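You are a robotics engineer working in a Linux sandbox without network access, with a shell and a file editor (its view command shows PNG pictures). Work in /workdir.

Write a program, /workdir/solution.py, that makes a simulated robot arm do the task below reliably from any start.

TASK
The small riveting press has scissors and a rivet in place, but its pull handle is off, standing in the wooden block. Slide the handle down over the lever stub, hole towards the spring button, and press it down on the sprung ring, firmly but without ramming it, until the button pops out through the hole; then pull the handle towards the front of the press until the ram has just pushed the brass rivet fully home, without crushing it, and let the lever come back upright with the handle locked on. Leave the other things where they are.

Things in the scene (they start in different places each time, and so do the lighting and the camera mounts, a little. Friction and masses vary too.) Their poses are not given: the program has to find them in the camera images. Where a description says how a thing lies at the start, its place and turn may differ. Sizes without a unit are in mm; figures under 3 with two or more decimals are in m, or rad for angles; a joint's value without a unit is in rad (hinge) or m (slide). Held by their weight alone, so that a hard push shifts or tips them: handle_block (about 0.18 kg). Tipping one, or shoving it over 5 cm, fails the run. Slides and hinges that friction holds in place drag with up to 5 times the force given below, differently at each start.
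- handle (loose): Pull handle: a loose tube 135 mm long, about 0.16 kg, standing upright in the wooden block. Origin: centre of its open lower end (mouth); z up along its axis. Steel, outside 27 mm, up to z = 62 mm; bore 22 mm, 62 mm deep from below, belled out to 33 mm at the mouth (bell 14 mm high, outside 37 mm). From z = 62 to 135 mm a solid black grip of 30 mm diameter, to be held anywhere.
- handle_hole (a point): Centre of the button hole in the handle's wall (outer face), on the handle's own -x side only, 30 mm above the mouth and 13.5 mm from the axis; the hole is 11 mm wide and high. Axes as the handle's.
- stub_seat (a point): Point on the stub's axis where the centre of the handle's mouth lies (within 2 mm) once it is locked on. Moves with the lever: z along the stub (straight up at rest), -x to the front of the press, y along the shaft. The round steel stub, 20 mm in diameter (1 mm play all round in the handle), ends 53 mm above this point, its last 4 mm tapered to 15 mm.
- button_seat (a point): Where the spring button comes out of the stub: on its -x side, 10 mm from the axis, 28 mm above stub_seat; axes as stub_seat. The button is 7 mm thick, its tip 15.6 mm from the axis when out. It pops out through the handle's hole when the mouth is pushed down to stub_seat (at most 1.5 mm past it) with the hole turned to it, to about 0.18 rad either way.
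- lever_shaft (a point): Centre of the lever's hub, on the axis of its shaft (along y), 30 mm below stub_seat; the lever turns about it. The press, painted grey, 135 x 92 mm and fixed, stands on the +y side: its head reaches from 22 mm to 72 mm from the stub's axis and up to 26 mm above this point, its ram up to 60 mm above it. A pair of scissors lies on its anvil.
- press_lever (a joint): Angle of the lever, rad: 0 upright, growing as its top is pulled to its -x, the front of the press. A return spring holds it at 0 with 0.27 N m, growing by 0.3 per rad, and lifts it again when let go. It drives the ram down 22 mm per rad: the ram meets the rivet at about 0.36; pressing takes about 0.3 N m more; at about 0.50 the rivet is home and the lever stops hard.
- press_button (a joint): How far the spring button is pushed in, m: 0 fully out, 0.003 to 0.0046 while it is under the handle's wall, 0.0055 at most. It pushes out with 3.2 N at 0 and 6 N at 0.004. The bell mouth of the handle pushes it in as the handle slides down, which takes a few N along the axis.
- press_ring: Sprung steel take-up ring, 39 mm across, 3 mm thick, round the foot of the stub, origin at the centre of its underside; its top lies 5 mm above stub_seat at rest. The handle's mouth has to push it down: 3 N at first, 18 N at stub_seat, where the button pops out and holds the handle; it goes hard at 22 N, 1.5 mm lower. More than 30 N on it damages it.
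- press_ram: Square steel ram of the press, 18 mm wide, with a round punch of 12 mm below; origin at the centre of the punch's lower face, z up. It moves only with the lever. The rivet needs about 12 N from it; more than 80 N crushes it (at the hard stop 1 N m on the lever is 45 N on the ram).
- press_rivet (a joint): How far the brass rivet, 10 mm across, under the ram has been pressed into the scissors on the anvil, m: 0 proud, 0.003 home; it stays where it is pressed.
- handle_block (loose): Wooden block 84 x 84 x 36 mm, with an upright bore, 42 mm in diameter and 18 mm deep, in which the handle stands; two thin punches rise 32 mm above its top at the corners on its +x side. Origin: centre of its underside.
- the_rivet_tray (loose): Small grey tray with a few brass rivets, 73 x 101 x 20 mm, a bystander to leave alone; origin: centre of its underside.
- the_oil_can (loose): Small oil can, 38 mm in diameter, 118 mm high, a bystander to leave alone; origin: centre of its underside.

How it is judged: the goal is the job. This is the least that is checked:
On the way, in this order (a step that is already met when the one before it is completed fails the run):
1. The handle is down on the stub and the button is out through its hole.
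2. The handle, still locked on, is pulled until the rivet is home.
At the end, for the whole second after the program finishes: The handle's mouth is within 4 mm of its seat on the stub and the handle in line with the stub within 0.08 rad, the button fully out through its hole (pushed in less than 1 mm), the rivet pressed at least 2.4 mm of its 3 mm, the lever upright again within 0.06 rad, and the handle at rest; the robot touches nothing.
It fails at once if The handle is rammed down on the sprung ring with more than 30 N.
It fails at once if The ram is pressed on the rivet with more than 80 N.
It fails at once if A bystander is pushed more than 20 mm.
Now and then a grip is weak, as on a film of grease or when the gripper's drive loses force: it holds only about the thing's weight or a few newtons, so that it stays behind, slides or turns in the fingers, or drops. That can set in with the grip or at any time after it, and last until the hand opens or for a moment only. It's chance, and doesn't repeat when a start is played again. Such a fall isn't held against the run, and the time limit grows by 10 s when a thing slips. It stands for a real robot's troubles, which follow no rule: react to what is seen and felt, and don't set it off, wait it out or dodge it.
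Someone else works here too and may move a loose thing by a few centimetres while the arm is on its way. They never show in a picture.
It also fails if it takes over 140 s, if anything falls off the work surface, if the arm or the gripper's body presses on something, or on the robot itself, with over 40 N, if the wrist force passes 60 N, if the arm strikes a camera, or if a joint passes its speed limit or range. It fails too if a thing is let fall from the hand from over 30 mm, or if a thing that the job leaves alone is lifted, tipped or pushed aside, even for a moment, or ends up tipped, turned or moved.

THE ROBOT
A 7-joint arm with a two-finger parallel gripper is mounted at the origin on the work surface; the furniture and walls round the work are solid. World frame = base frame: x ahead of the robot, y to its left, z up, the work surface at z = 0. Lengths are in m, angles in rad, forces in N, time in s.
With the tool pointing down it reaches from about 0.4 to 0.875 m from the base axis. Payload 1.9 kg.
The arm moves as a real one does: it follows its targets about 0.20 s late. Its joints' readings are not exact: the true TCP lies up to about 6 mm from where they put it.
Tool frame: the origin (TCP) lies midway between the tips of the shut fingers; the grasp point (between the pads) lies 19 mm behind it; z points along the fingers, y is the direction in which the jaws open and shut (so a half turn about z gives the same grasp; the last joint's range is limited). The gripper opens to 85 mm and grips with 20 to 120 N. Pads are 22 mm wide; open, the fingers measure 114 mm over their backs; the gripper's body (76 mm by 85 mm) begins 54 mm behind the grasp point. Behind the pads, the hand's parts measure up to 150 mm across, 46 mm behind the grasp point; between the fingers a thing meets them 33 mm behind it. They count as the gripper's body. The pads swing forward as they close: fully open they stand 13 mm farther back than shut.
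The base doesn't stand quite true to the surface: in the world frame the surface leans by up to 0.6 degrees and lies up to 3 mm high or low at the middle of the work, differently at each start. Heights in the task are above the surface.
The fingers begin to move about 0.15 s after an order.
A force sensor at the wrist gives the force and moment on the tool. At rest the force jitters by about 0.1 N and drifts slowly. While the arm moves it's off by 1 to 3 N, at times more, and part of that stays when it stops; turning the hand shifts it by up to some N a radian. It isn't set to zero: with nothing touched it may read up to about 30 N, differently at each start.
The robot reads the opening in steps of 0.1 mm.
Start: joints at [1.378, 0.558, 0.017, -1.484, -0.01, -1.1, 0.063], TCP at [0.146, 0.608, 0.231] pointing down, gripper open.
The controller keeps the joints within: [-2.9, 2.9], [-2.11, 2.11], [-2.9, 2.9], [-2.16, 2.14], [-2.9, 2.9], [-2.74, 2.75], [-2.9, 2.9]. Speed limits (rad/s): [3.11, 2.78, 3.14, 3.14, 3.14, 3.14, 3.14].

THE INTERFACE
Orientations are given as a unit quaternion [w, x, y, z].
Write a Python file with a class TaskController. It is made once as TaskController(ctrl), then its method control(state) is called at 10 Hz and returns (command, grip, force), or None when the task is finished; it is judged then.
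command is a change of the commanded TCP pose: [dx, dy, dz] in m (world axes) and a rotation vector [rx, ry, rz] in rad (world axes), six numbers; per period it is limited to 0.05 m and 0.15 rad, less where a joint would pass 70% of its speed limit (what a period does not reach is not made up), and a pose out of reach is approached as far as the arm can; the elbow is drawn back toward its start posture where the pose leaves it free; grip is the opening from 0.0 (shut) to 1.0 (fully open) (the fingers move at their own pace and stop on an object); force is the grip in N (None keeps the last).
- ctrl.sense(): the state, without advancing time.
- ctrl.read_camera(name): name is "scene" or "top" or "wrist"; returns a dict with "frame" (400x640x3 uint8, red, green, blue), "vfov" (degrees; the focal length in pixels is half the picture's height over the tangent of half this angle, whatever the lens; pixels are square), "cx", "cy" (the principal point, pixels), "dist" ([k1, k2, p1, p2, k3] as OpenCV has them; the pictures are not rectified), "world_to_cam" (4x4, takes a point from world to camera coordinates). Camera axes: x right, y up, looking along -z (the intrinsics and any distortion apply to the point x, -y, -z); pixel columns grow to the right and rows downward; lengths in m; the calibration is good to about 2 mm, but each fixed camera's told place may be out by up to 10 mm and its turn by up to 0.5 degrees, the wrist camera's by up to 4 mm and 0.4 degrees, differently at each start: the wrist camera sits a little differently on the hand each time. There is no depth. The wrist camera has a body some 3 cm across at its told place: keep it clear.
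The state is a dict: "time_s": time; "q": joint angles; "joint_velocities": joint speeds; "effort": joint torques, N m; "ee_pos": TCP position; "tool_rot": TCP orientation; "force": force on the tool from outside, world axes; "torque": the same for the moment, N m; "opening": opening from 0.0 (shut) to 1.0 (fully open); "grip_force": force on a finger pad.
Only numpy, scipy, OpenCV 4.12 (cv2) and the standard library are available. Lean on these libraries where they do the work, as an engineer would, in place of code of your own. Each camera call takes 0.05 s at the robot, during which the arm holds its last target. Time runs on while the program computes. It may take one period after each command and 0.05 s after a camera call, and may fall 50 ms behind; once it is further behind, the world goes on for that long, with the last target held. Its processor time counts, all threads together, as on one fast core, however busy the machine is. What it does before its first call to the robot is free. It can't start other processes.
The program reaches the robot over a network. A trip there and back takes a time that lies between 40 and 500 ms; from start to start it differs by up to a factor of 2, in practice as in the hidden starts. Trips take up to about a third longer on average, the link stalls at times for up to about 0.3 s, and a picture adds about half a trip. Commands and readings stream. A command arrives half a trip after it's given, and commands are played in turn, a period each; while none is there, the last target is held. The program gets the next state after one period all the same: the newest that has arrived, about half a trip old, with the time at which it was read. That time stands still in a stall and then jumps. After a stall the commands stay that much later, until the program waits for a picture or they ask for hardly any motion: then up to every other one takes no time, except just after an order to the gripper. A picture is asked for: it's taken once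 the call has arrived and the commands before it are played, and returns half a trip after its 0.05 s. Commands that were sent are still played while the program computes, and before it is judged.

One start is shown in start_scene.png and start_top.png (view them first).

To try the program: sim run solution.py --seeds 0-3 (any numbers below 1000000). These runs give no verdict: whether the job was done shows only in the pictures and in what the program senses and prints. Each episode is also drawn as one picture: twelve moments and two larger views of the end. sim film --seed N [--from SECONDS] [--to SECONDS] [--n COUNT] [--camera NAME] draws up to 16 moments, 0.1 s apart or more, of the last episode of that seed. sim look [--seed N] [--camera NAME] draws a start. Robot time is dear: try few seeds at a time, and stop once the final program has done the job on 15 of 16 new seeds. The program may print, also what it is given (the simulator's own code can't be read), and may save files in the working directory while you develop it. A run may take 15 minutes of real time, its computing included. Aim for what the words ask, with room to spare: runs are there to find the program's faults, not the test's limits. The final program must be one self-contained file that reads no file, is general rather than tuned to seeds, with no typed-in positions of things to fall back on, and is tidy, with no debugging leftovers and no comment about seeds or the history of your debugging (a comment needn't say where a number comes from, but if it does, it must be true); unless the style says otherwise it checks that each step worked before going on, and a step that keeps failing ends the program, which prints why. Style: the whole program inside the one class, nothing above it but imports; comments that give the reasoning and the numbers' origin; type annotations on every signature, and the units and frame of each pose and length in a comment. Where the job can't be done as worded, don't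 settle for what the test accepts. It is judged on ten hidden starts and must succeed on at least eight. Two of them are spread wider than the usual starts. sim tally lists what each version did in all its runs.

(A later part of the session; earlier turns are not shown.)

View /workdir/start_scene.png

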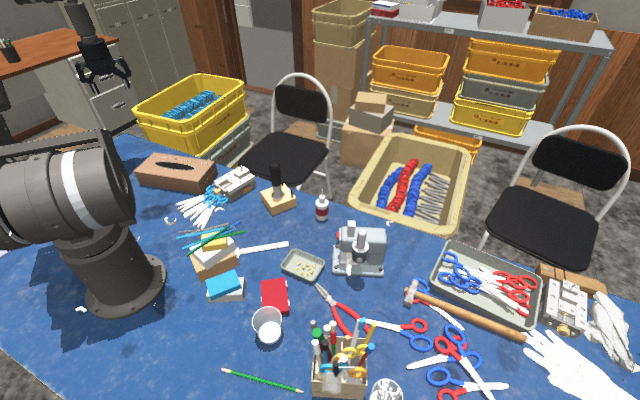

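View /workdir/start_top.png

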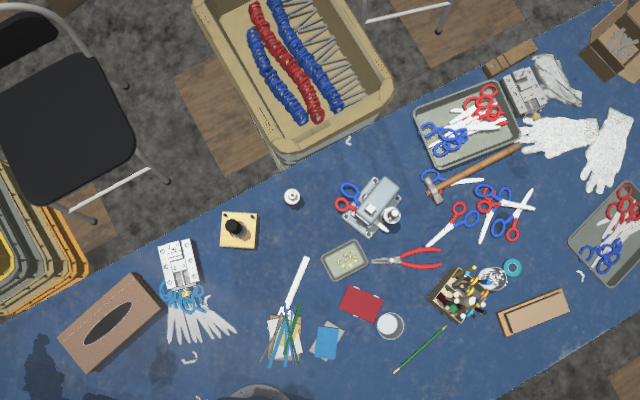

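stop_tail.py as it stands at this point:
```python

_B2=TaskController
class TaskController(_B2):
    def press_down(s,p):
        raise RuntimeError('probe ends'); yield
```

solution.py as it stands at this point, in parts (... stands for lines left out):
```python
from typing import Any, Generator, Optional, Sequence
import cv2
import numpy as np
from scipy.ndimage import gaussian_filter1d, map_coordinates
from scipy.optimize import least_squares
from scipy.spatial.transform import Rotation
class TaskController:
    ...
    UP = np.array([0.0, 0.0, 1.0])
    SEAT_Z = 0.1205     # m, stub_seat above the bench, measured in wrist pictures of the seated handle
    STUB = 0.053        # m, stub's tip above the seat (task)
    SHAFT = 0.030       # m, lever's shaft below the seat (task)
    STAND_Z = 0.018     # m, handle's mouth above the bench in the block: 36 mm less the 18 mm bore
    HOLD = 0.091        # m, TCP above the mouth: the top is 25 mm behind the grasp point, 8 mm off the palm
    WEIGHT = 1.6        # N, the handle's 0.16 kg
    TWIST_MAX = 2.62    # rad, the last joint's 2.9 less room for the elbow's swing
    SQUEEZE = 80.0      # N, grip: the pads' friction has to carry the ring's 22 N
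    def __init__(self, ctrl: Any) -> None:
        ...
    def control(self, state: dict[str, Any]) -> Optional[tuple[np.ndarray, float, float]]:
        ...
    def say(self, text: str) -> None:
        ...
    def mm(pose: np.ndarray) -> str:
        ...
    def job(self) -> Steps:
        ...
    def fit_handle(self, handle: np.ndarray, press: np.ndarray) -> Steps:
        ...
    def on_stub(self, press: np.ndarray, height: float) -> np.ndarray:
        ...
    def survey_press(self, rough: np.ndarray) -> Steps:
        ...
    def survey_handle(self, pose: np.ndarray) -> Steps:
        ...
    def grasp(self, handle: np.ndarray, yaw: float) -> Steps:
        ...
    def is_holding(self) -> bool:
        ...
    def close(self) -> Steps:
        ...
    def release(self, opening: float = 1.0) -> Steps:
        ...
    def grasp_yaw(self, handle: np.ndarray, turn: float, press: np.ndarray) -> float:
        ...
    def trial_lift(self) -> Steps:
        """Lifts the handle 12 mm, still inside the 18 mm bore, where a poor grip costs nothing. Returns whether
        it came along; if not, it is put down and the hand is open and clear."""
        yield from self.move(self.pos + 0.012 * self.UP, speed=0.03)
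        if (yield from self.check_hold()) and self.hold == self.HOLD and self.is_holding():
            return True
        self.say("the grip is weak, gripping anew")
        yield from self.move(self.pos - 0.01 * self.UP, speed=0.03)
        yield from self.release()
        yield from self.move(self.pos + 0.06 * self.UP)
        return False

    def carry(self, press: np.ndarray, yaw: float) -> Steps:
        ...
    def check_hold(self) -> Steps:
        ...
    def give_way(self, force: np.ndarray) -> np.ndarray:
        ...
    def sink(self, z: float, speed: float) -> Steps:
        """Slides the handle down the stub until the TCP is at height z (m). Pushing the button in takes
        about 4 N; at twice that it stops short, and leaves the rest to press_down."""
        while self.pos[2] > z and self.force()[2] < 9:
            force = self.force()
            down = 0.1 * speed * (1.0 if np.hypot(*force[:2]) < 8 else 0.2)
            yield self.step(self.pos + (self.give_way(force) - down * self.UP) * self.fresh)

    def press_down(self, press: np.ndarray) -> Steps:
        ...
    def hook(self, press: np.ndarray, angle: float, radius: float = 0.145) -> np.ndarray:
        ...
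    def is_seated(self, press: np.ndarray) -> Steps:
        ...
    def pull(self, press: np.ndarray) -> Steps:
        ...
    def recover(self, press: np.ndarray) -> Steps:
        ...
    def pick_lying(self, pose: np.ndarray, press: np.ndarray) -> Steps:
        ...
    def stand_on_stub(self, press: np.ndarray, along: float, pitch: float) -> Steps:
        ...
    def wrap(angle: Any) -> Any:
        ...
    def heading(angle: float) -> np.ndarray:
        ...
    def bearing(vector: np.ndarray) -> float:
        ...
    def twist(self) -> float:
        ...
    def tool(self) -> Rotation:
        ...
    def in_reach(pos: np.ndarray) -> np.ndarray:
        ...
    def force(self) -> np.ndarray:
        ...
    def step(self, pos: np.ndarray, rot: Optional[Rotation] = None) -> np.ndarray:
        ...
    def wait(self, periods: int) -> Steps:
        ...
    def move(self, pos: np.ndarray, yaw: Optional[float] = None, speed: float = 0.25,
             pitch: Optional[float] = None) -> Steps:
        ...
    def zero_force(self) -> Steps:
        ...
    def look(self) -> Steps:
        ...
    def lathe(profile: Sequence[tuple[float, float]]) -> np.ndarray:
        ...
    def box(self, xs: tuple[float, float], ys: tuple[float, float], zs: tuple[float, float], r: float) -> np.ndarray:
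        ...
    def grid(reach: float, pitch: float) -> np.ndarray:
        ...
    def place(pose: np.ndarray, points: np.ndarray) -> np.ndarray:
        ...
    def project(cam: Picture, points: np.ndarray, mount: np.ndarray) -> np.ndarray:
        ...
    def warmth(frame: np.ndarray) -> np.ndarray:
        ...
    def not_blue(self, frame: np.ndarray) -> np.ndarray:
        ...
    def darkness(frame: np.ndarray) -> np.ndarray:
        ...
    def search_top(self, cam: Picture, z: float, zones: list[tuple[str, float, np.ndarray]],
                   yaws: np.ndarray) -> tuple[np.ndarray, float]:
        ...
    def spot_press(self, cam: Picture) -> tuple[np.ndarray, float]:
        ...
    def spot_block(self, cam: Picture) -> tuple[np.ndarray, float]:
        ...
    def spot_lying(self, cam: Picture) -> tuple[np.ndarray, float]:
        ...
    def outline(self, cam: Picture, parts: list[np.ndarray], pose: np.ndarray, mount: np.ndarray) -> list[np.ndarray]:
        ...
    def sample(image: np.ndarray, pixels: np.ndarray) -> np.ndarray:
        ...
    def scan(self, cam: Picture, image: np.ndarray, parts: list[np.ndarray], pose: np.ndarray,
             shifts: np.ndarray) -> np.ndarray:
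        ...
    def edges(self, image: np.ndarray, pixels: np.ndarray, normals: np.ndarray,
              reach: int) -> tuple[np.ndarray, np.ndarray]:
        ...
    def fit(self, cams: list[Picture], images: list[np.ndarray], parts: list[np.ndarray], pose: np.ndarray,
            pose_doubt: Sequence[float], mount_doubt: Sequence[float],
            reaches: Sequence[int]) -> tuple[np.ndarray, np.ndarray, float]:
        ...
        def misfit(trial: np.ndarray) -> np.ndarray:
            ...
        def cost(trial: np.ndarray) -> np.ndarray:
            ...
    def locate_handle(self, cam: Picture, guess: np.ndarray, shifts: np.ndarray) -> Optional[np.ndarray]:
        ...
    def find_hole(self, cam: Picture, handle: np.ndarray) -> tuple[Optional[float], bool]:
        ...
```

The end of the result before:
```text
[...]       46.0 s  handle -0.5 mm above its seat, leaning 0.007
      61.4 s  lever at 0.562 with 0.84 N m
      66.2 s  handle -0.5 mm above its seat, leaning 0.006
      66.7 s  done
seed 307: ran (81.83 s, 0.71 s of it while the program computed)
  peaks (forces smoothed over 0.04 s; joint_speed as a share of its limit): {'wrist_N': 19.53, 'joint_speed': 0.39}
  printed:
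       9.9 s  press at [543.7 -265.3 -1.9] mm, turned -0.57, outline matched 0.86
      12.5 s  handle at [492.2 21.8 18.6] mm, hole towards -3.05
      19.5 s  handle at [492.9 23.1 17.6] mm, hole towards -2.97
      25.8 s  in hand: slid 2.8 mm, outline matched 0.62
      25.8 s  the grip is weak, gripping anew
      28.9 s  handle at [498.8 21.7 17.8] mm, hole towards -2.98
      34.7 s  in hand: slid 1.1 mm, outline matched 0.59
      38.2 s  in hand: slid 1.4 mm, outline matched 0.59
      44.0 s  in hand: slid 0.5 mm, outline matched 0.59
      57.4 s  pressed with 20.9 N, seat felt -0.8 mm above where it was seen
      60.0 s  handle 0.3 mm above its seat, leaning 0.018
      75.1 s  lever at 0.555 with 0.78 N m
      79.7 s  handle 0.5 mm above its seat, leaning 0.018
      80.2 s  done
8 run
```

```bash
cd /workdir; sim run solution.py --seeds 308-315 | grep -v "drawn\|in hand: slid [-0-2]"; sim tally | tail -8; python3 -c "
import cv2,glob,numpy as np
im=[cv2.imread(sorted(glob.glob(f'pics/film_*_{s}.png'))[-1])[675:,:600] for s in range(300,316)]
im=[cv2.resize(i,(480,364)) for i in im]
cv2.imwrite('m.png',np.vstack([np.hstack(im[i:i+4]) for i in range(0,16,4)]))"
```

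View /workdir/m.png

```text
seed 308: ran (74.62 s, 0.78 s of it while the program computed)
  peaks (forces smoothed over 0.04 s; joint_speed as a share of its limit): {'wrist_N': 18.16, 'joint_speed': 0.39}
  printed:
      10.0 s  press at [563.7 -301.2 -0.3] mm, turned -0.63, outline matched 0.81
      12.7 s  handle at [435.7 -47.9 16.9] mm, hole towards -3.10
      19.6 s  handle at [436.8 -46.9 15.7] mm, hole towards -3.07
      48.2 s  pressed with 19.6 N, seat felt -0.4 mm above where it was seen
      50.8 s  handle -0.1 mm above its seat, leaning 0.017
      67.7 s  lever at 0.579 with 0.80 N m
      72.5 s  handle -0.3 mm above its seat, leaning 0.017
      73.0 s  done
seed 309: ran (66.32 s, 0.76 s of it while the program computed)
  peaks (forces smoothed over 0.04 s; joint_speed as a share of its limit): {'wrist_N': 19.18, 'joint_speed': 0.39}
  printed:
      10.4 s  press at [539.8 -240.2 -2.8] mm, turned -0.58, outline matched 0.82
      13.4 s  handle at [461.4 68.8 18.0] mm, hole towards 2.96
      42.1 s  pressed with 21.0 N, seat felt -0.1 mm above where it was seen
      45.3 s  handle 0.1 mm above its seat, leaning 0.015
      59.3 s  lever at 0.548 with 0.81 N m
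      64.1 s  handle 0.2 mm above its seat, leaning 0.009
      64.6 s  done
seed 310: ran (81.27 s, 0.71 s of it while the program computed)
  peaks (forces smoothed over 0.04 s; joint_speed as a share of its limit): {'wrist_N': 37.17, 'joint_speed': 0.39}
  printed:
      10.5 s  press at [542.3 -254.8 -1.2] mm, turned -0.64, outline matched 0.83
      13.2 s  handle at [460.7 -30.4 15.0] mm, hole towards 2.97
      20.7 s  in hand: slid 4.8 mm, outline matched 0.65
      20.7 s  the grip is weak, gripping anew
      24.0 s  handle at [463.8 -30.0 15.1] mm, hole towards 2.97
      35.2 s  in hand: slid 7.2 mm, outline matched 0.65
      42.6 s  in hand: slid 6.8 mm, outline matched 0.66
      54.6 s  pressed with 19.8 N, seat felt 0.4 mm above where it was seen
      57.9 s  handle -0.1 mm above its seat, leaning 0.018
      74.0 s  lever at 0.572 with 0.80 N m
      78.9 s  handle 0.2 mm above its seat, leaning 0.017
      79.5 s  done
seed 311: ran (70.88 s, 0.72 s of it while the program computed)
  peaks (forces smoothed over 0.04 s; joint_speed as a share of its limit): {'wrist_N': 18.95, 'joint_speed': 0.39}
  printed:
      10.0 s  press at [550.9 -239.1 -0.6] mm, turned -0.48, outline matched 0.83
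      12.6 s  handle at [479.2 -20.9 15.2] mm, hole towards 2.97
      19.5 s  handle at [480.2 -19.5 15.1] mm, hole towards 2.91
      47.4 s  pressed with 20.3 N, seat felt -0.6 mm above where it was seen
      50.2 s  handle -0.1 mm above its seat, leaning 0.011
      64.0 s  lever at 0.541 with 0.79 N m
      68.7 s  handle -0.1 mm above its seat, leaning 0.017
      69.2 s  done
seed 312: ran (83.87 s, 0.81 s of it while the program computed)
  peaks (forces smoothed over 0.04 s; joint_speed as a share of its limit): {'wrist_N': 18.81, 'joint_speed': 0.39}
  printed:
      10.2 s  press at [609.7 -279.2 -0.8] mm, turned -0.84, outline matched 0.78
      12.5 s  handle at [535.7 -125.1 17.8] mm, hole towards -3.13
      19.4 s  handle at [536.5 -124.5 17.9] mm, hole towards -3.09
      26.1 s  the grip is weak, gripping anew
      29.8 s  handle at [541.7 -125.1 17.9] mm, hole towards -3.07
      59.0 s  pressed with 20.1 N, seat felt 0.7 mm above where it was seen
      61.3 s  handle 0.9 mm above its seat, leaning 0.004
      76.9 s  lever at 0.573 with 0.78 N m
      81.7 s  handle 0.4 mm above its seat, leaning 0.046
      82.2 s  done
seed 313: ran (76.6 s, 0.75 s of it while the program computed)
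  peaks (forces smoothed over 0.04 s; joint_speed as a share of its limit): {'wrist_N': 19.86, 'joint_speed': 0.39}
  printed:
      10.4 s  press at [601.1 -295.2 0.6] mm, turned -0.67, outline matched 0.82
      13.1 s  handle at [523.5 -37.9 16.1] mm, hole towards 3.12
      20.2 s  handle at [524.2 -36.7 15.7] mm, hole towards -2.93
      50.8 s  pressed with 21.0 N, seat felt -1.6 mm above where it was seen
      53.6 s  handle 0.6 mm above its seat, leaning 0.021
      69.5 s  lever at 0.565 with 0.81 N m
      74.3 s  handle 0.5 mm above its seat, leaning 0.023
      74.8 s  done
seed 314: ran (70.38 s, 0.71 s of it while the program computed)
  peaks (forces smoothed over 0.04 s; joint_speed as a share of its limit): {'wrist_N': 18.48, 'joint_speed': 0.39}
  printed:
      10.8 s  press at [621.0 -296.7 -0.1] mm, turned -0.60, outline matched 0.78
      13.3 s  handle at [480.2 -127.0 18.4] mm, hole towards 2.70
      42.2 s  pressed with 20.0 N, seat felt 0.9 mm above where it was seen
      45.6 s  handle 0.5 mm above its seat, leaning 0.005
      63.0 s  lever at 0.585 with 0.84 N m
      68.0 s  handle 0.6 mm above its seat, leaning 0.004
      68.5 s  done
seed 315: ran (70.73 s, 0.75 s of it while the program computed)
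  peaks (forces smoothed over 0.04 s; joint_speed as a share of its limit): {'wrist_N': 18.96, 'joint_speed': 0.38}
  printed:
      10.2 s  press at [585.4 -299.5 -2.0] mm, turned -0.68, outline matched 0.82
      12.8 s  handle at [496.6 -50.2 18.3] mm, hole towards -2.98
      19.7 s  handle at [497.2 -49.7 18.6] mm, hole towards -2.90
      29.9 s  in hand: slid 3.4 mm, outline matched 0.49
      47.8 s  pressed with 20.6 N, seat felt 1.5 mm above where it was seen
      50.3 s  handle 0.6 mm above its seat, leaning 0.017
      64.0 s  lever at 0.540 with 0.82 N m
      68.6 s  handle 0.5 mm above its seat, leaning 0.018
      69.1 s  done
8 run
version 6, dbg.py: 8 runs, on seeds 5-12; peak wrist force 20 N, highest fall 1 mm, largest shift of a thing to be left alone 1 mm
version 7, drop.py: 4 runs, on seeds 13-16; peak wrist force 60 N, highest fall 1006 mm, largest shift of a thing to be left alone 62 mm
version 8, drop.py: 4 runs, on seeds 13,17-19; peak wrist force 26 N, highest fall 171 mm, largest shift of a thing to be left alone 114 mm
version 9, drop.py: 1 runs, on seeds 13; peak wrist force 23 N, highest fall 163 mm, largest shift of a thing to be left alone 26 mm
version 10, mis.py: 1 runs, on seeds 20; peak wrist force 21 N, highest fall 0 mm, largest shift of a thing to be left alone 1 mm
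version 11, solution.py: 8 runs, on seeds 200-207; peak wrist force 21 N, highest fall 0 mm, largest shift of a thing to be left alone 2 mm
version 12, dbg.py: 1 runs, on seeds 206; peak wrist force 7 N, highest fall 0 mm, largest shift of a thing to be left alone 1 mm
version 13, solution.py as it stands: 16 runs, on seeds 300-315; peak wrist force 37 N, highest fall 2 mm, largest shift of a thing to be left alone 5 mm
```

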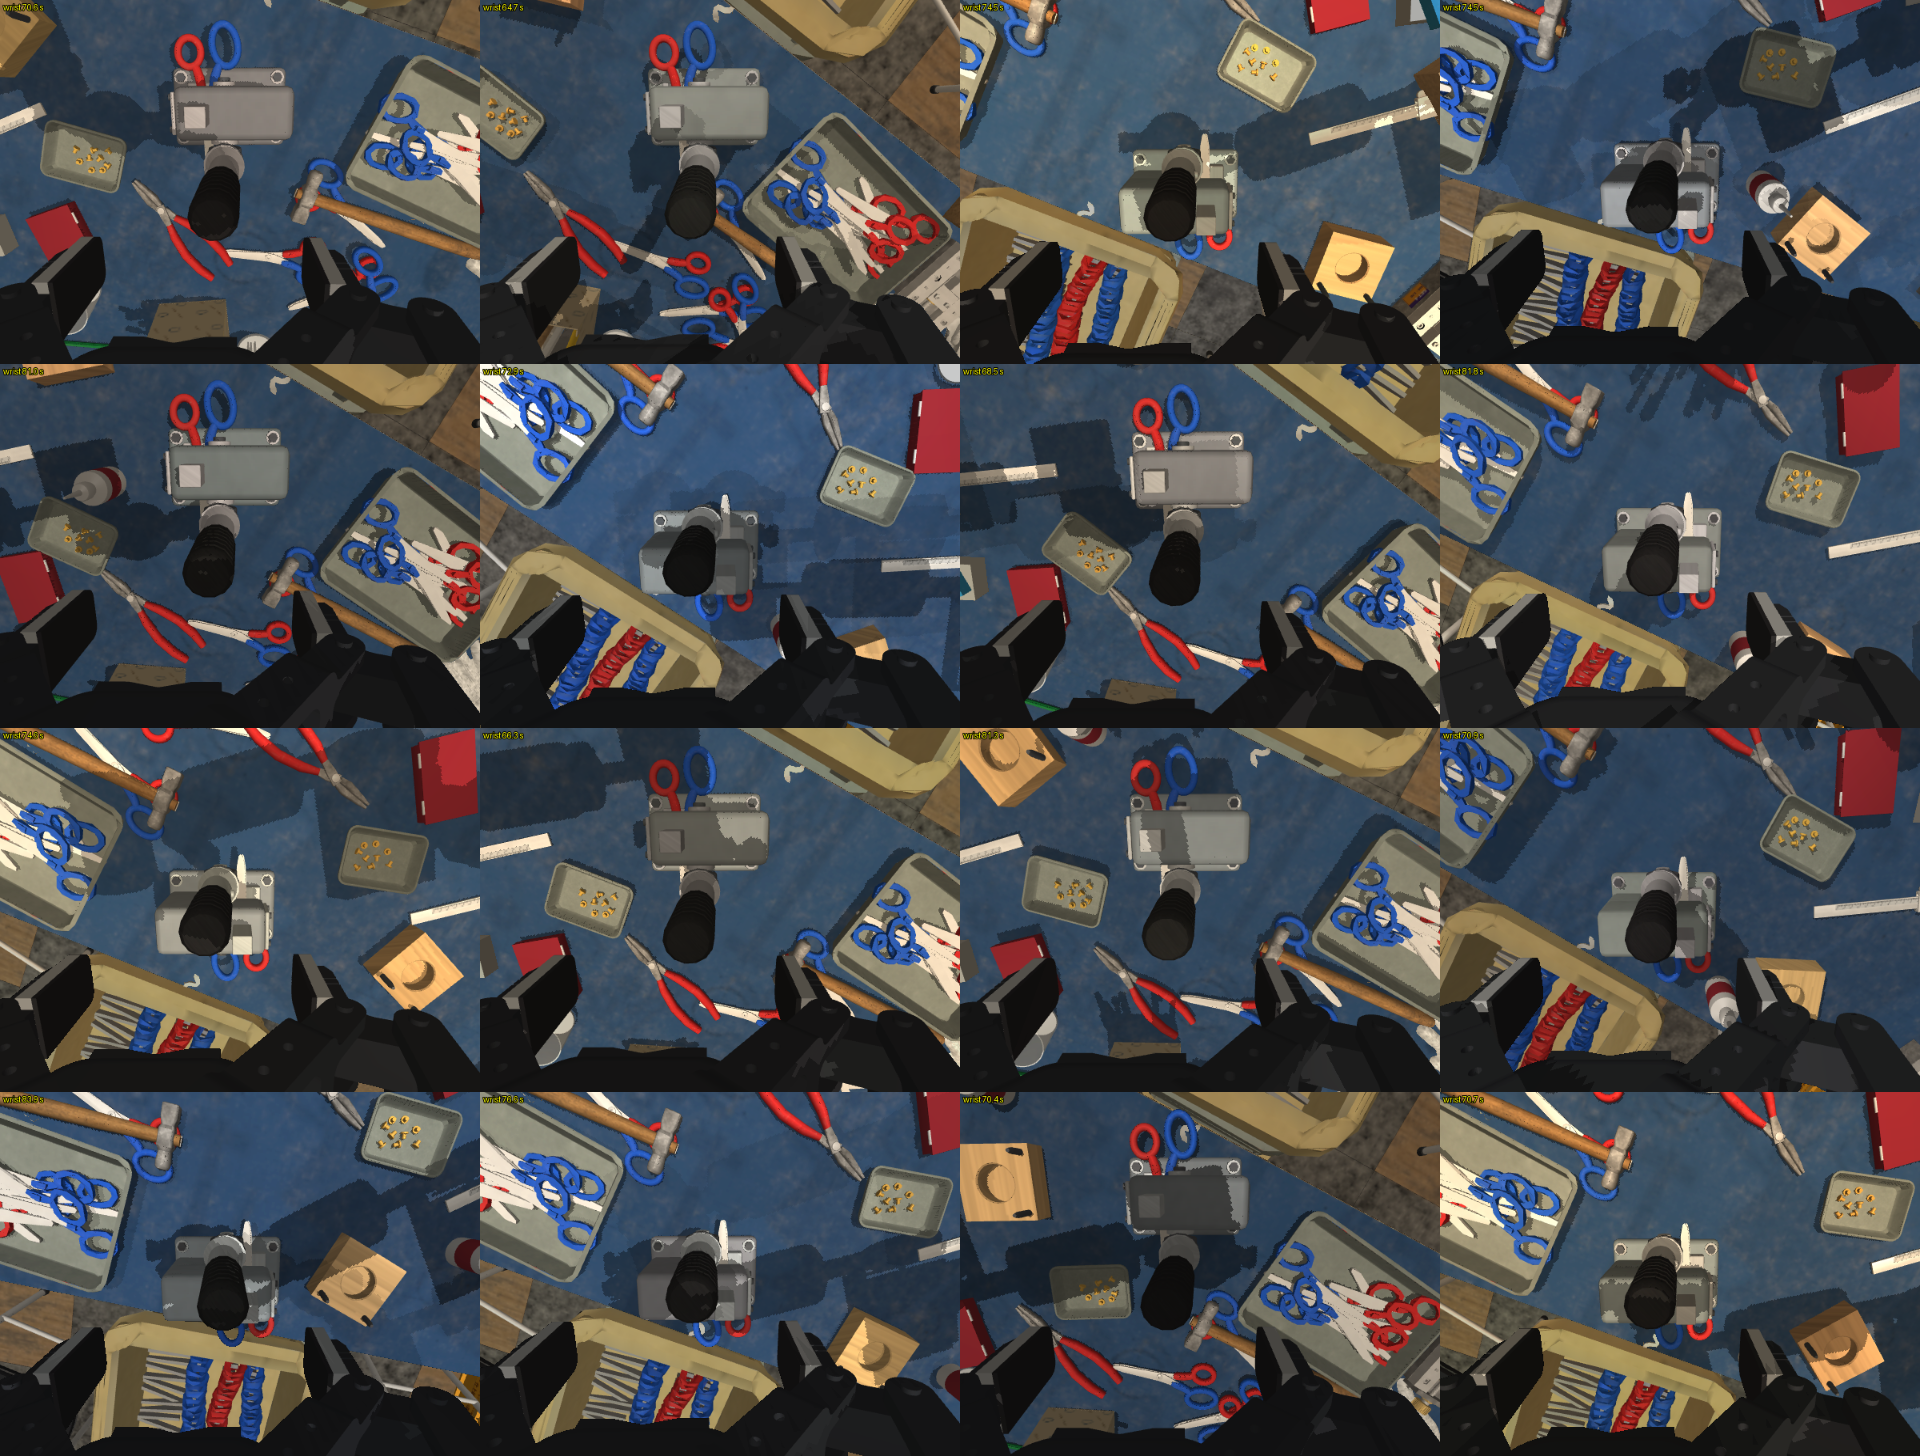

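```bash
cd /workdir; python3 - <<'E'
s=open('solution.py').read()
a='''        yield from self.move(self.pos - 0.01 * self.UP, speed=0.03)
'''
assert a in s
s=s.replace(a,'''        # Down to 2 mm above the bore's floor, and slowly: the handle may have slid further since the look.
        yield from self.sink(self.pos[2] - 0.01 + self.hold - self.HOLD, 0.0025)
        yield from self.wait(4)
''')
a='''        """Slides the handle down the stub until the TCP is at height z (m). Pushing the button in takes
        about 4 N; at twice that it stops short, and leaves the rest to press_down."""'''
assert a in s
s=s.replace(a,'''        """Lowers the held handle at `speed` (m/s) until the TCP is at height z (m, world). It stops short at
        9 N, about twice what pushing the stub's button in takes."""''')
open('solution.py','w').write(s)
E
cat > pb_tail.py <<'E'

_B2=TaskController
class TaskController(_B2):
    k=0
    def check_hold(s):
        s.k+=1
        if s.k==2:
            s.grip=.37; yield from s.wait(5); s.grip=0.; yield from s.wait(8)
        r=yield from super().check_hold()
        if s.k==1: s.squeeze=120.
        return r and s.k>2
    def carry(s,*a):
        raise RuntimeError('probe ends'); yield
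E
cat solution.py dbg_tail.py pb_tail.py > dbg.py; sim run dbg.py --seeds 307 | grep -v drawn; sim tally | tail -1
```

```text
seed 307: ran (51.52 s, 0.97 s of it while the program computed)
  peaks (forces smoothed over 0.04 s; joint_speed as a share of its limit): {'wrist_N': 16.05, 'joint_speed': 0.39}
  printed:
       9.9 s  press at [543.7 -265.3 -2.0] mm, turned -0.57, outline matched 0.86
      12.5 s  handle at [492.1 21.8 18.6] mm, hole towards -3.05
      19.6 s  handle at [492.9 23.1 17.6] mm, hole towards -2.97
      25.9 s  in hand: slid 1.7 mm, outline matched 0.55
      25.9 s  the grip is weak, gripping anew
      33.1 s  handle at [493.9 22.7 17.6] mm, hole towards -2.97
      41.1 s  in hand: slid 14.6 mm, outline matched 0.55
      41.1 s  the grip is weak, gripping anew
      44.2 s  handle at [490.6 21.3 17.6] mm, hole towards -3.03
      50.0 s  in hand: slid 0.4 mm, outline matched 0.59
      50.0 s  giving up: probe ends
    key 6941
1 run
The program as it stands hasn't run.
```

```bash
cd /workdir; sim run solution.py --seeds 400-415 > final.txt; grep -v "drawn\|in hand: slid [-0-2]\|press at\|printed\|hole towards\|hole not" final.txt | cut -c1-130; grep -c "done$" final.txt; sim tally | tail -2; python3 -c "
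import cv2,glob,numpy as np
im=[cv2.imread(sorted(glob.glob(f'pics/film_*_{s}.png'))[-1])[675:,:600] for s in range(400,416)]
im=[cv2.resize(i,(480,364)) for i in im]
cv2.imwrite('m.png',np.vstack([np.hstack(im[i:i+4]) for i in range(0,16,4)]))"
```

View /workdir/m.png

```text
seed 400: ran (74.33 s, 0.8 s of it while the program computed)
  peaks (forces smoothed over 0.04 s; joint_speed as a share of its limit): {'wrist_N': 19.41, 'joint_speed': 0.39}
      48.8 s  pressed with 21.4 N, seat felt -1.7 mm above where it was seen
      51.4 s  handle 0.2 mm above its seat, leaning 0.019
      67.5 s  lever at 0.569 with 0.80 N m
      72.2 s  handle 0.3 mm above its seat, leaning 0.021
      72.7 s  done
seed 401: ran (73.34 s, 0.72 s of it while the program computed)
  peaks (forces smoothed over 0.04 s; joint_speed as a share of its limit): {'wrist_N': 17.77, 'joint_speed': 0.39}
      47.6 s  pressed with 19.4 N, seat felt -1.7 mm above where it was seen
      50.2 s  handle 0.3 mm above its seat, leaning 0.018
      66.4 s  lever at 0.570 with 0.85 N m
      71.2 s  handle -0.3 mm above its seat, leaning 0.014
      71.7 s  done
seed 402: ran (74.23 s, 0.8 s of it while the program computed)
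  peaks (forces smoothed over 0.04 s; joint_speed as a share of its limit): {'wrist_N': 18.89, 'joint_speed': 0.38}
      48.5 s  pressed with 19.9 N, seat felt 0.0 mm above where it was seen
      51.1 s  handle 0.6 mm above its seat, leaning 0.015
      67.2 s  lever at 0.564 with 0.83 N m
      71.9 s  handle 0.5 mm above its seat, leaning 0.014
      72.4 s  done
seed 403: ran (71.07 s, 0.8 s of it while the program computed)
  peaks (forces smoothed over 0.04 s; joint_speed as a share of its limit): {'wrist_N': 19.3, 'joint_speed': 0.39}
      47.6 s  pressed with 20.8 N, seat felt 0.6 mm above where it was seen
      50.4 s  handle -0.3 mm above its seat, leaning 0.014
      64.4 s  lever at 0.546 with 0.79 N m
      68.9 s  handle -0.2 mm above its seat, leaning 0.027
      69.5 s  done
seed 404: ran (79.75 s, 0.8 s of it while the program computed)
  peaks (forces smoothed over 0.04 s; joint_speed as a share of its limit): {'wrist_N': 18.31, 'joint_speed': 0.39}
      52.8 s  pressed with 19.6 N, seat felt -0.6 mm above where it was seen
      55.7 s  handle 0.7 mm above its seat, leaning 0.022
      72.8 s  lever at 0.581 with 0.78 N m
      77.6 s  handle 0.2 mm above its seat, leaning 0.018
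      78.1 s  done
seed 405: ran (80.48 s, 0.7 s of it while the program computed)
  peaks (forces smoothed over 0.04 s; joint_speed as a share of its limit): {'wrist_N': 18.32, 'joint_speed': 0.39}
      52.4 s  pressed with 19.7 N, seat felt -1.5 mm above where it was seen
      55.6 s  handle -0.3 mm above its seat, leaning 0.022
      73.2 s  lever at 0.581 with 0.78 N m
      78.2 s  handle -0.5 mm above its seat, leaning 0.027
      78.7 s  done
seed 406: ran (72.03 s, 0.8 s of it while the program computed)
  peaks (forces smoothed over 0.04 s; joint_speed as a share of its limit): {'wrist_N': 18.11, 'joint_speed': 0.39}
      47.3 s  pressed with 19.5 N, seat felt 0.4 mm above where it was seen
      50.0 s  handle -0.4 mm above its seat, leaning 0.018
      65.0 s  lever at 0.555 with 0.79 N m
      69.8 s  handle -0.8 mm above its seat, leaning 0.015
      70.3 s  done
seed 407: ran (76.14 s, 0.74 s of it while the program computed)
  peaks (forces smoothed over 0.04 s; joint_speed as a share of its limit): {'wrist_N': 18.9, 'joint_speed': 0.39}
      49.0 s  pressed with 20.6 N, seat felt -1.2 mm above where it was seen
      51.8 s  handle 0.0 mm above its seat, leaning 0.012
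      69.1 s  lever at 0.581 with 0.79 N m
      74.0 s  handle -0.1 mm above its seat, leaning 0.011
      74.5 s  done
seed 408: ran (87.4 s, 0.65 s of it while the program computed)
  peaks (forces smoothed over 0.04 s; joint_speed as a share of its limit): {'wrist_N': 19.19, 'joint_speed': 0.39}
      25.1 s  the grip is weak, gripping anew
      62.3 s  pressed with 20.7 N, seat felt -1.7 mm above where it was seen
      64.7 s  handle 0.2 mm above its seat, leaning 0.016
      80.7 s  lever at 0.567 with 0.80 N m
      85.3 s  handle -0.2 mm above its seat, leaning 0.016
      85.8 s  done
seed 409: ran (90.04 s, 0.88 s of it while the program computed)
  peaks (forces smoothed over 0.04 s; joint_speed as a share of its limit): {'wrist_N': 19.0, 'joint_speed': 0.39}
      43.6 s  the fingers slide at 6.1 N
      46.3 s  handle 3.6 mm above its seat, leaning 0.019
      64.1 s  pressed with 20.0 N, seat felt -0.7 mm above where it was seen
      66.8 s  handle 0.5 mm above its seat, leaning 0.024
      83.2 s  lever at 0.573 with 0.77 N m
      88.0 s  handle 0.1 mm above its seat, leaning 0.022
      88.5 s  done
seed 410: ran (77.65 s, 0.73 s of it while the program computed)
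  peaks (forces smoothed over 0.04 s; joint_speed as a share of its limit): {'wrist_N': 20.31, 'joint_speed': 0.38}
      18.6 s  the grip is weak, gripping anew
      52.4 s  pressed with 21.6 N, seat felt 2.5 mm above where it was seen
      55.7 s  handle -0.6 mm above its seat, leaning 0.004
      70.7 s  lever at 0.562 with 0.82 N m
      75.5 s  handle -0.5 mm above its seat, leaning 0.006
      76.0 s  done
seed 411: ran (74.2 s, 0.72 s of it while the program computed)
  peaks (forces smoothed over 0.04 s; joint_speed as a share of its limit): {'wrist_N': 18.69, 'joint_speed': 0.4}
      47.4 s  pressed with 19.9 N, seat felt 1.1 mm above where it was seen
      50.1 s  handle 1.2 mm above its seat, leaning 0.023
      67.4 s  lever at 0.583 with 0.79 N m
      72.1 s  handle 1.0 mm above its seat, leaning 0.023
      72.6 s  done
seed 412: ran (70.18 s, 0.68 s of it while the program computed)
  peaks (forces smoothed over 0.04 s; joint_speed as a share of its limit): {'wrist_N': 17.91, 'joint_speed': 0.38}
      42.7 s  pressed with 19.4 N, seat felt 1.1 mm above where it was seen
      46.5 s  handle 0.1 mm above its seat, leaning 0.017
      62.7 s  lever at 0.573 with 0.80 N m
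      67.8 s  handle 0.3 mm above its seat, leaning 0.014
      68.3 s  done
seed 413: ran (65.51 s, 0.68 s of it while the program computed)
  peaks (forces smoothed over 0.04 s; joint_speed as a share of its limit): {'wrist_N': 18.76, 'joint_speed': 0.38}
      40.2 s  pressed with 20.4 N, seat felt -0.5 mm above where it was seen
      43.5 s  handle 0.0 mm above its seat, leaning 0.011
      58.6 s  lever at 0.561 with 0.81 N m
      63.3 s  handle 0.2 mm above its seat, leaning 0.009
      63.9 s  done
seed 414: ran (67.6 s, 0.75 s of it while the program computed)
  peaks (forces smoothed over 0.04 s; joint_speed as a share of its limit): {'wrist_N': 18.48, 'joint_speed': 0.39}
      42.9 s  pressed with 20.0 N, seat felt -0.4 mm above where it was seen
      45.7 s  handle -0.4 mm above its seat, leaning 0.012
      60.8 s  lever at 0.561 with 0.78 N m
      65.5 s  handle -0.1 mm above its seat, leaning 0.013
      66.0 s  done
seed 415: ran (82.0 s, 0.71 s of it while the program computed)
  peaks (forces smoothed over 0.04 s; joint_speed as a share of its limit): {'wrist_N': 19.26, 'joint_speed': 0.39}
      21.6 s  the grip is weak, gripping anew
      54.9 s  pressed with 21.1 N, seat felt -2.3 mm above where it was seen
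      58.2 s  handle -0.6 mm above its seat, leaning 0.005
      74.4 s  lever at 0.567 with 0.82 N m
      79.7 s  handle -0.3 mm above its seat, leaning 0.007
      80.2 s  done
16 run
16
version 14, dbg.py: 1 runs, on seeds 307; peak wrist force 16 N, highest fall 2 mm, largest shift of a thing to be left alone 4 mm
version 15, solution.py as it stands: 16 runs, on seeds 400-415; peak wrist force 20 N, highest fall 0 mm, largest shift of a thing to be left alone 3 mm
```

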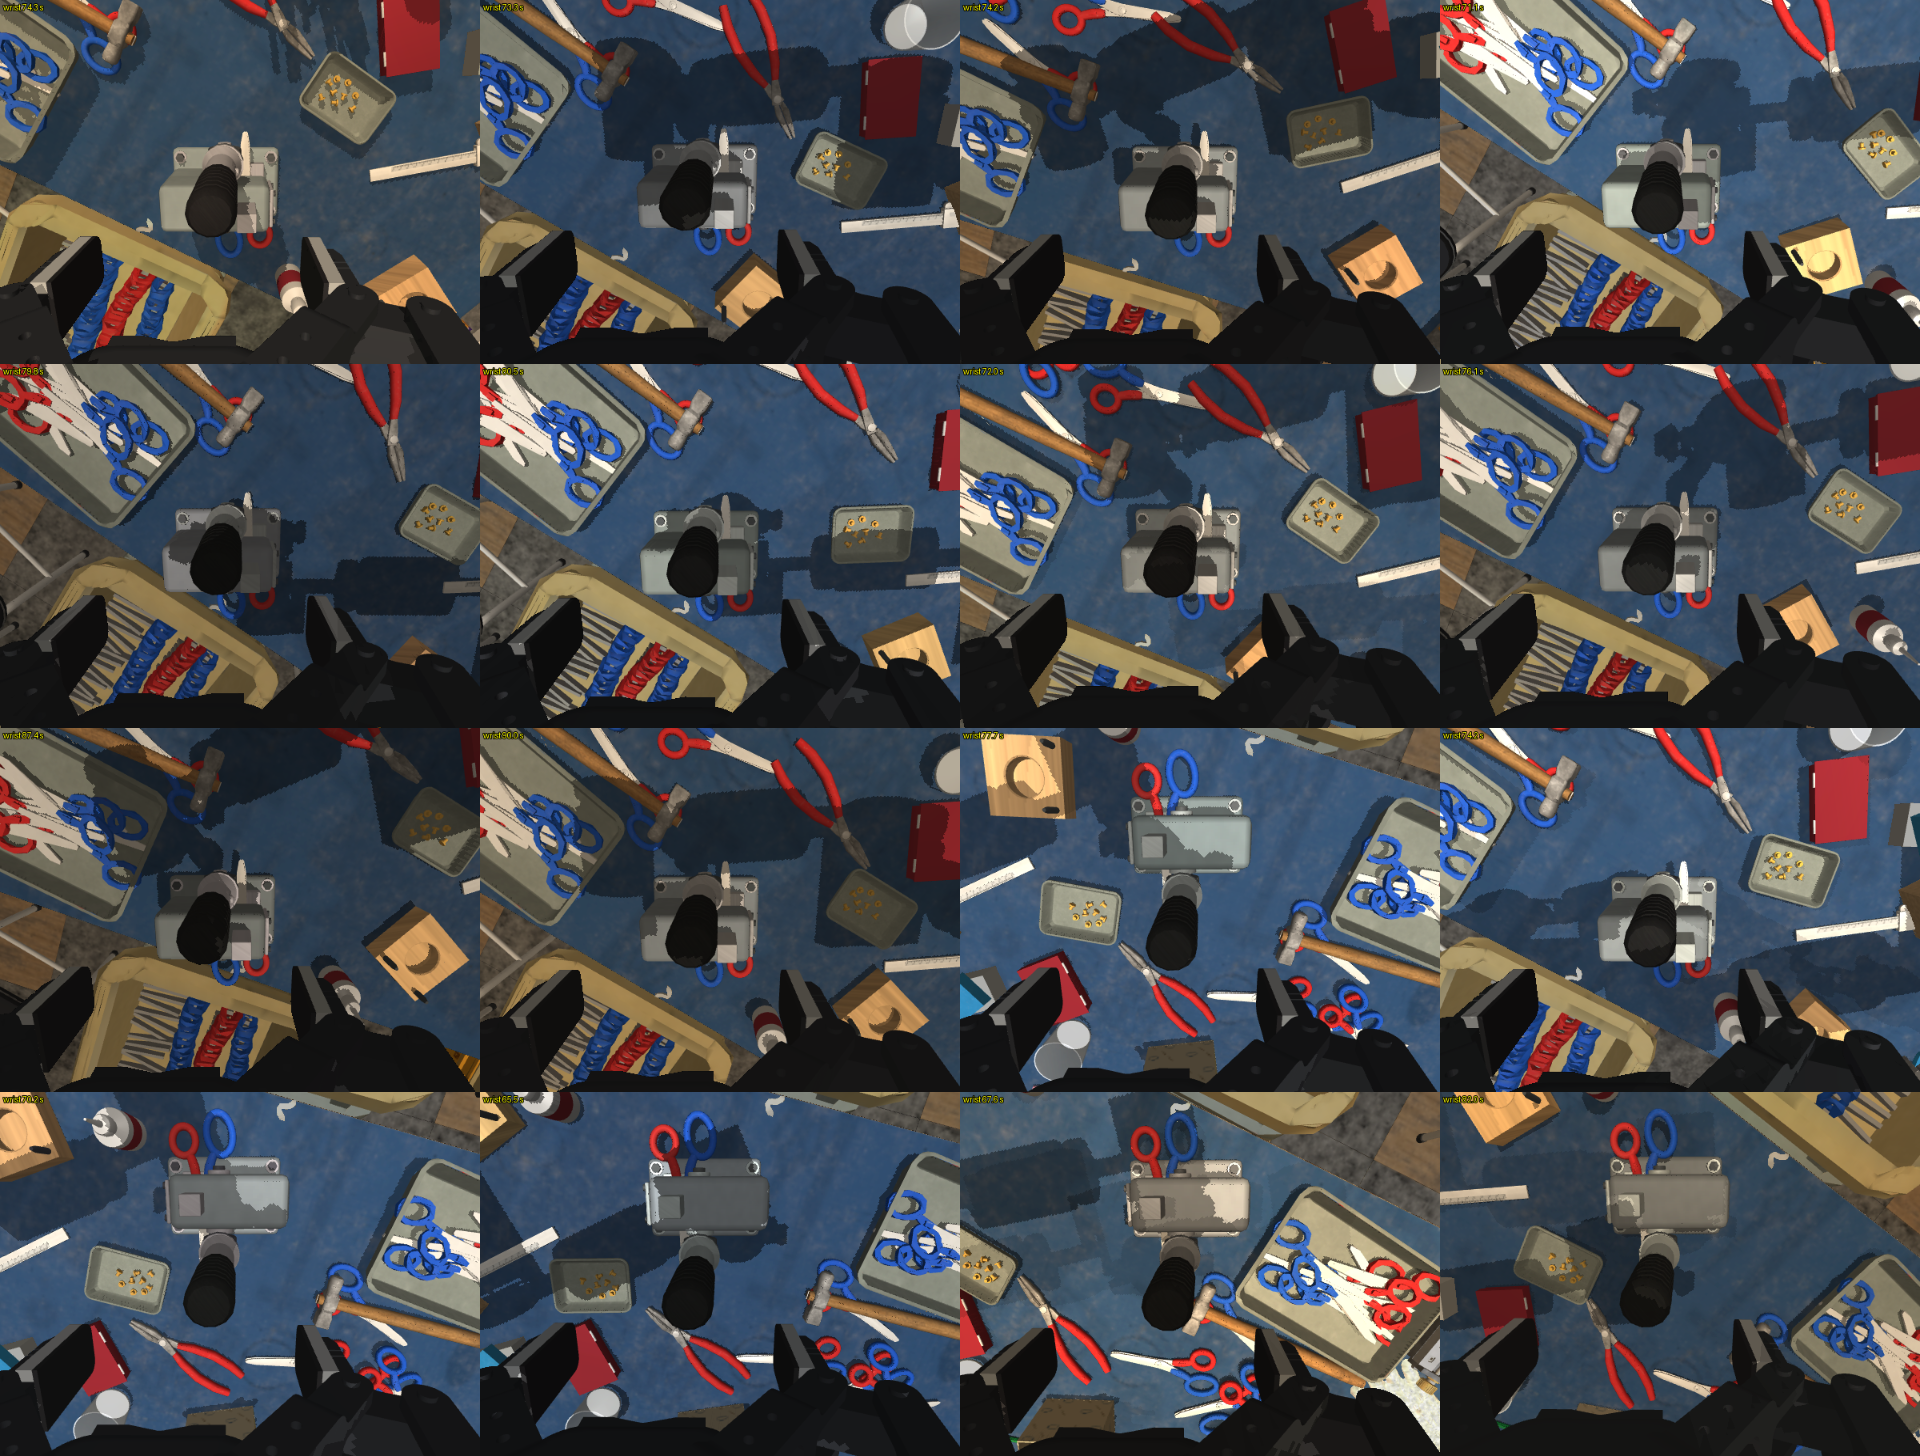

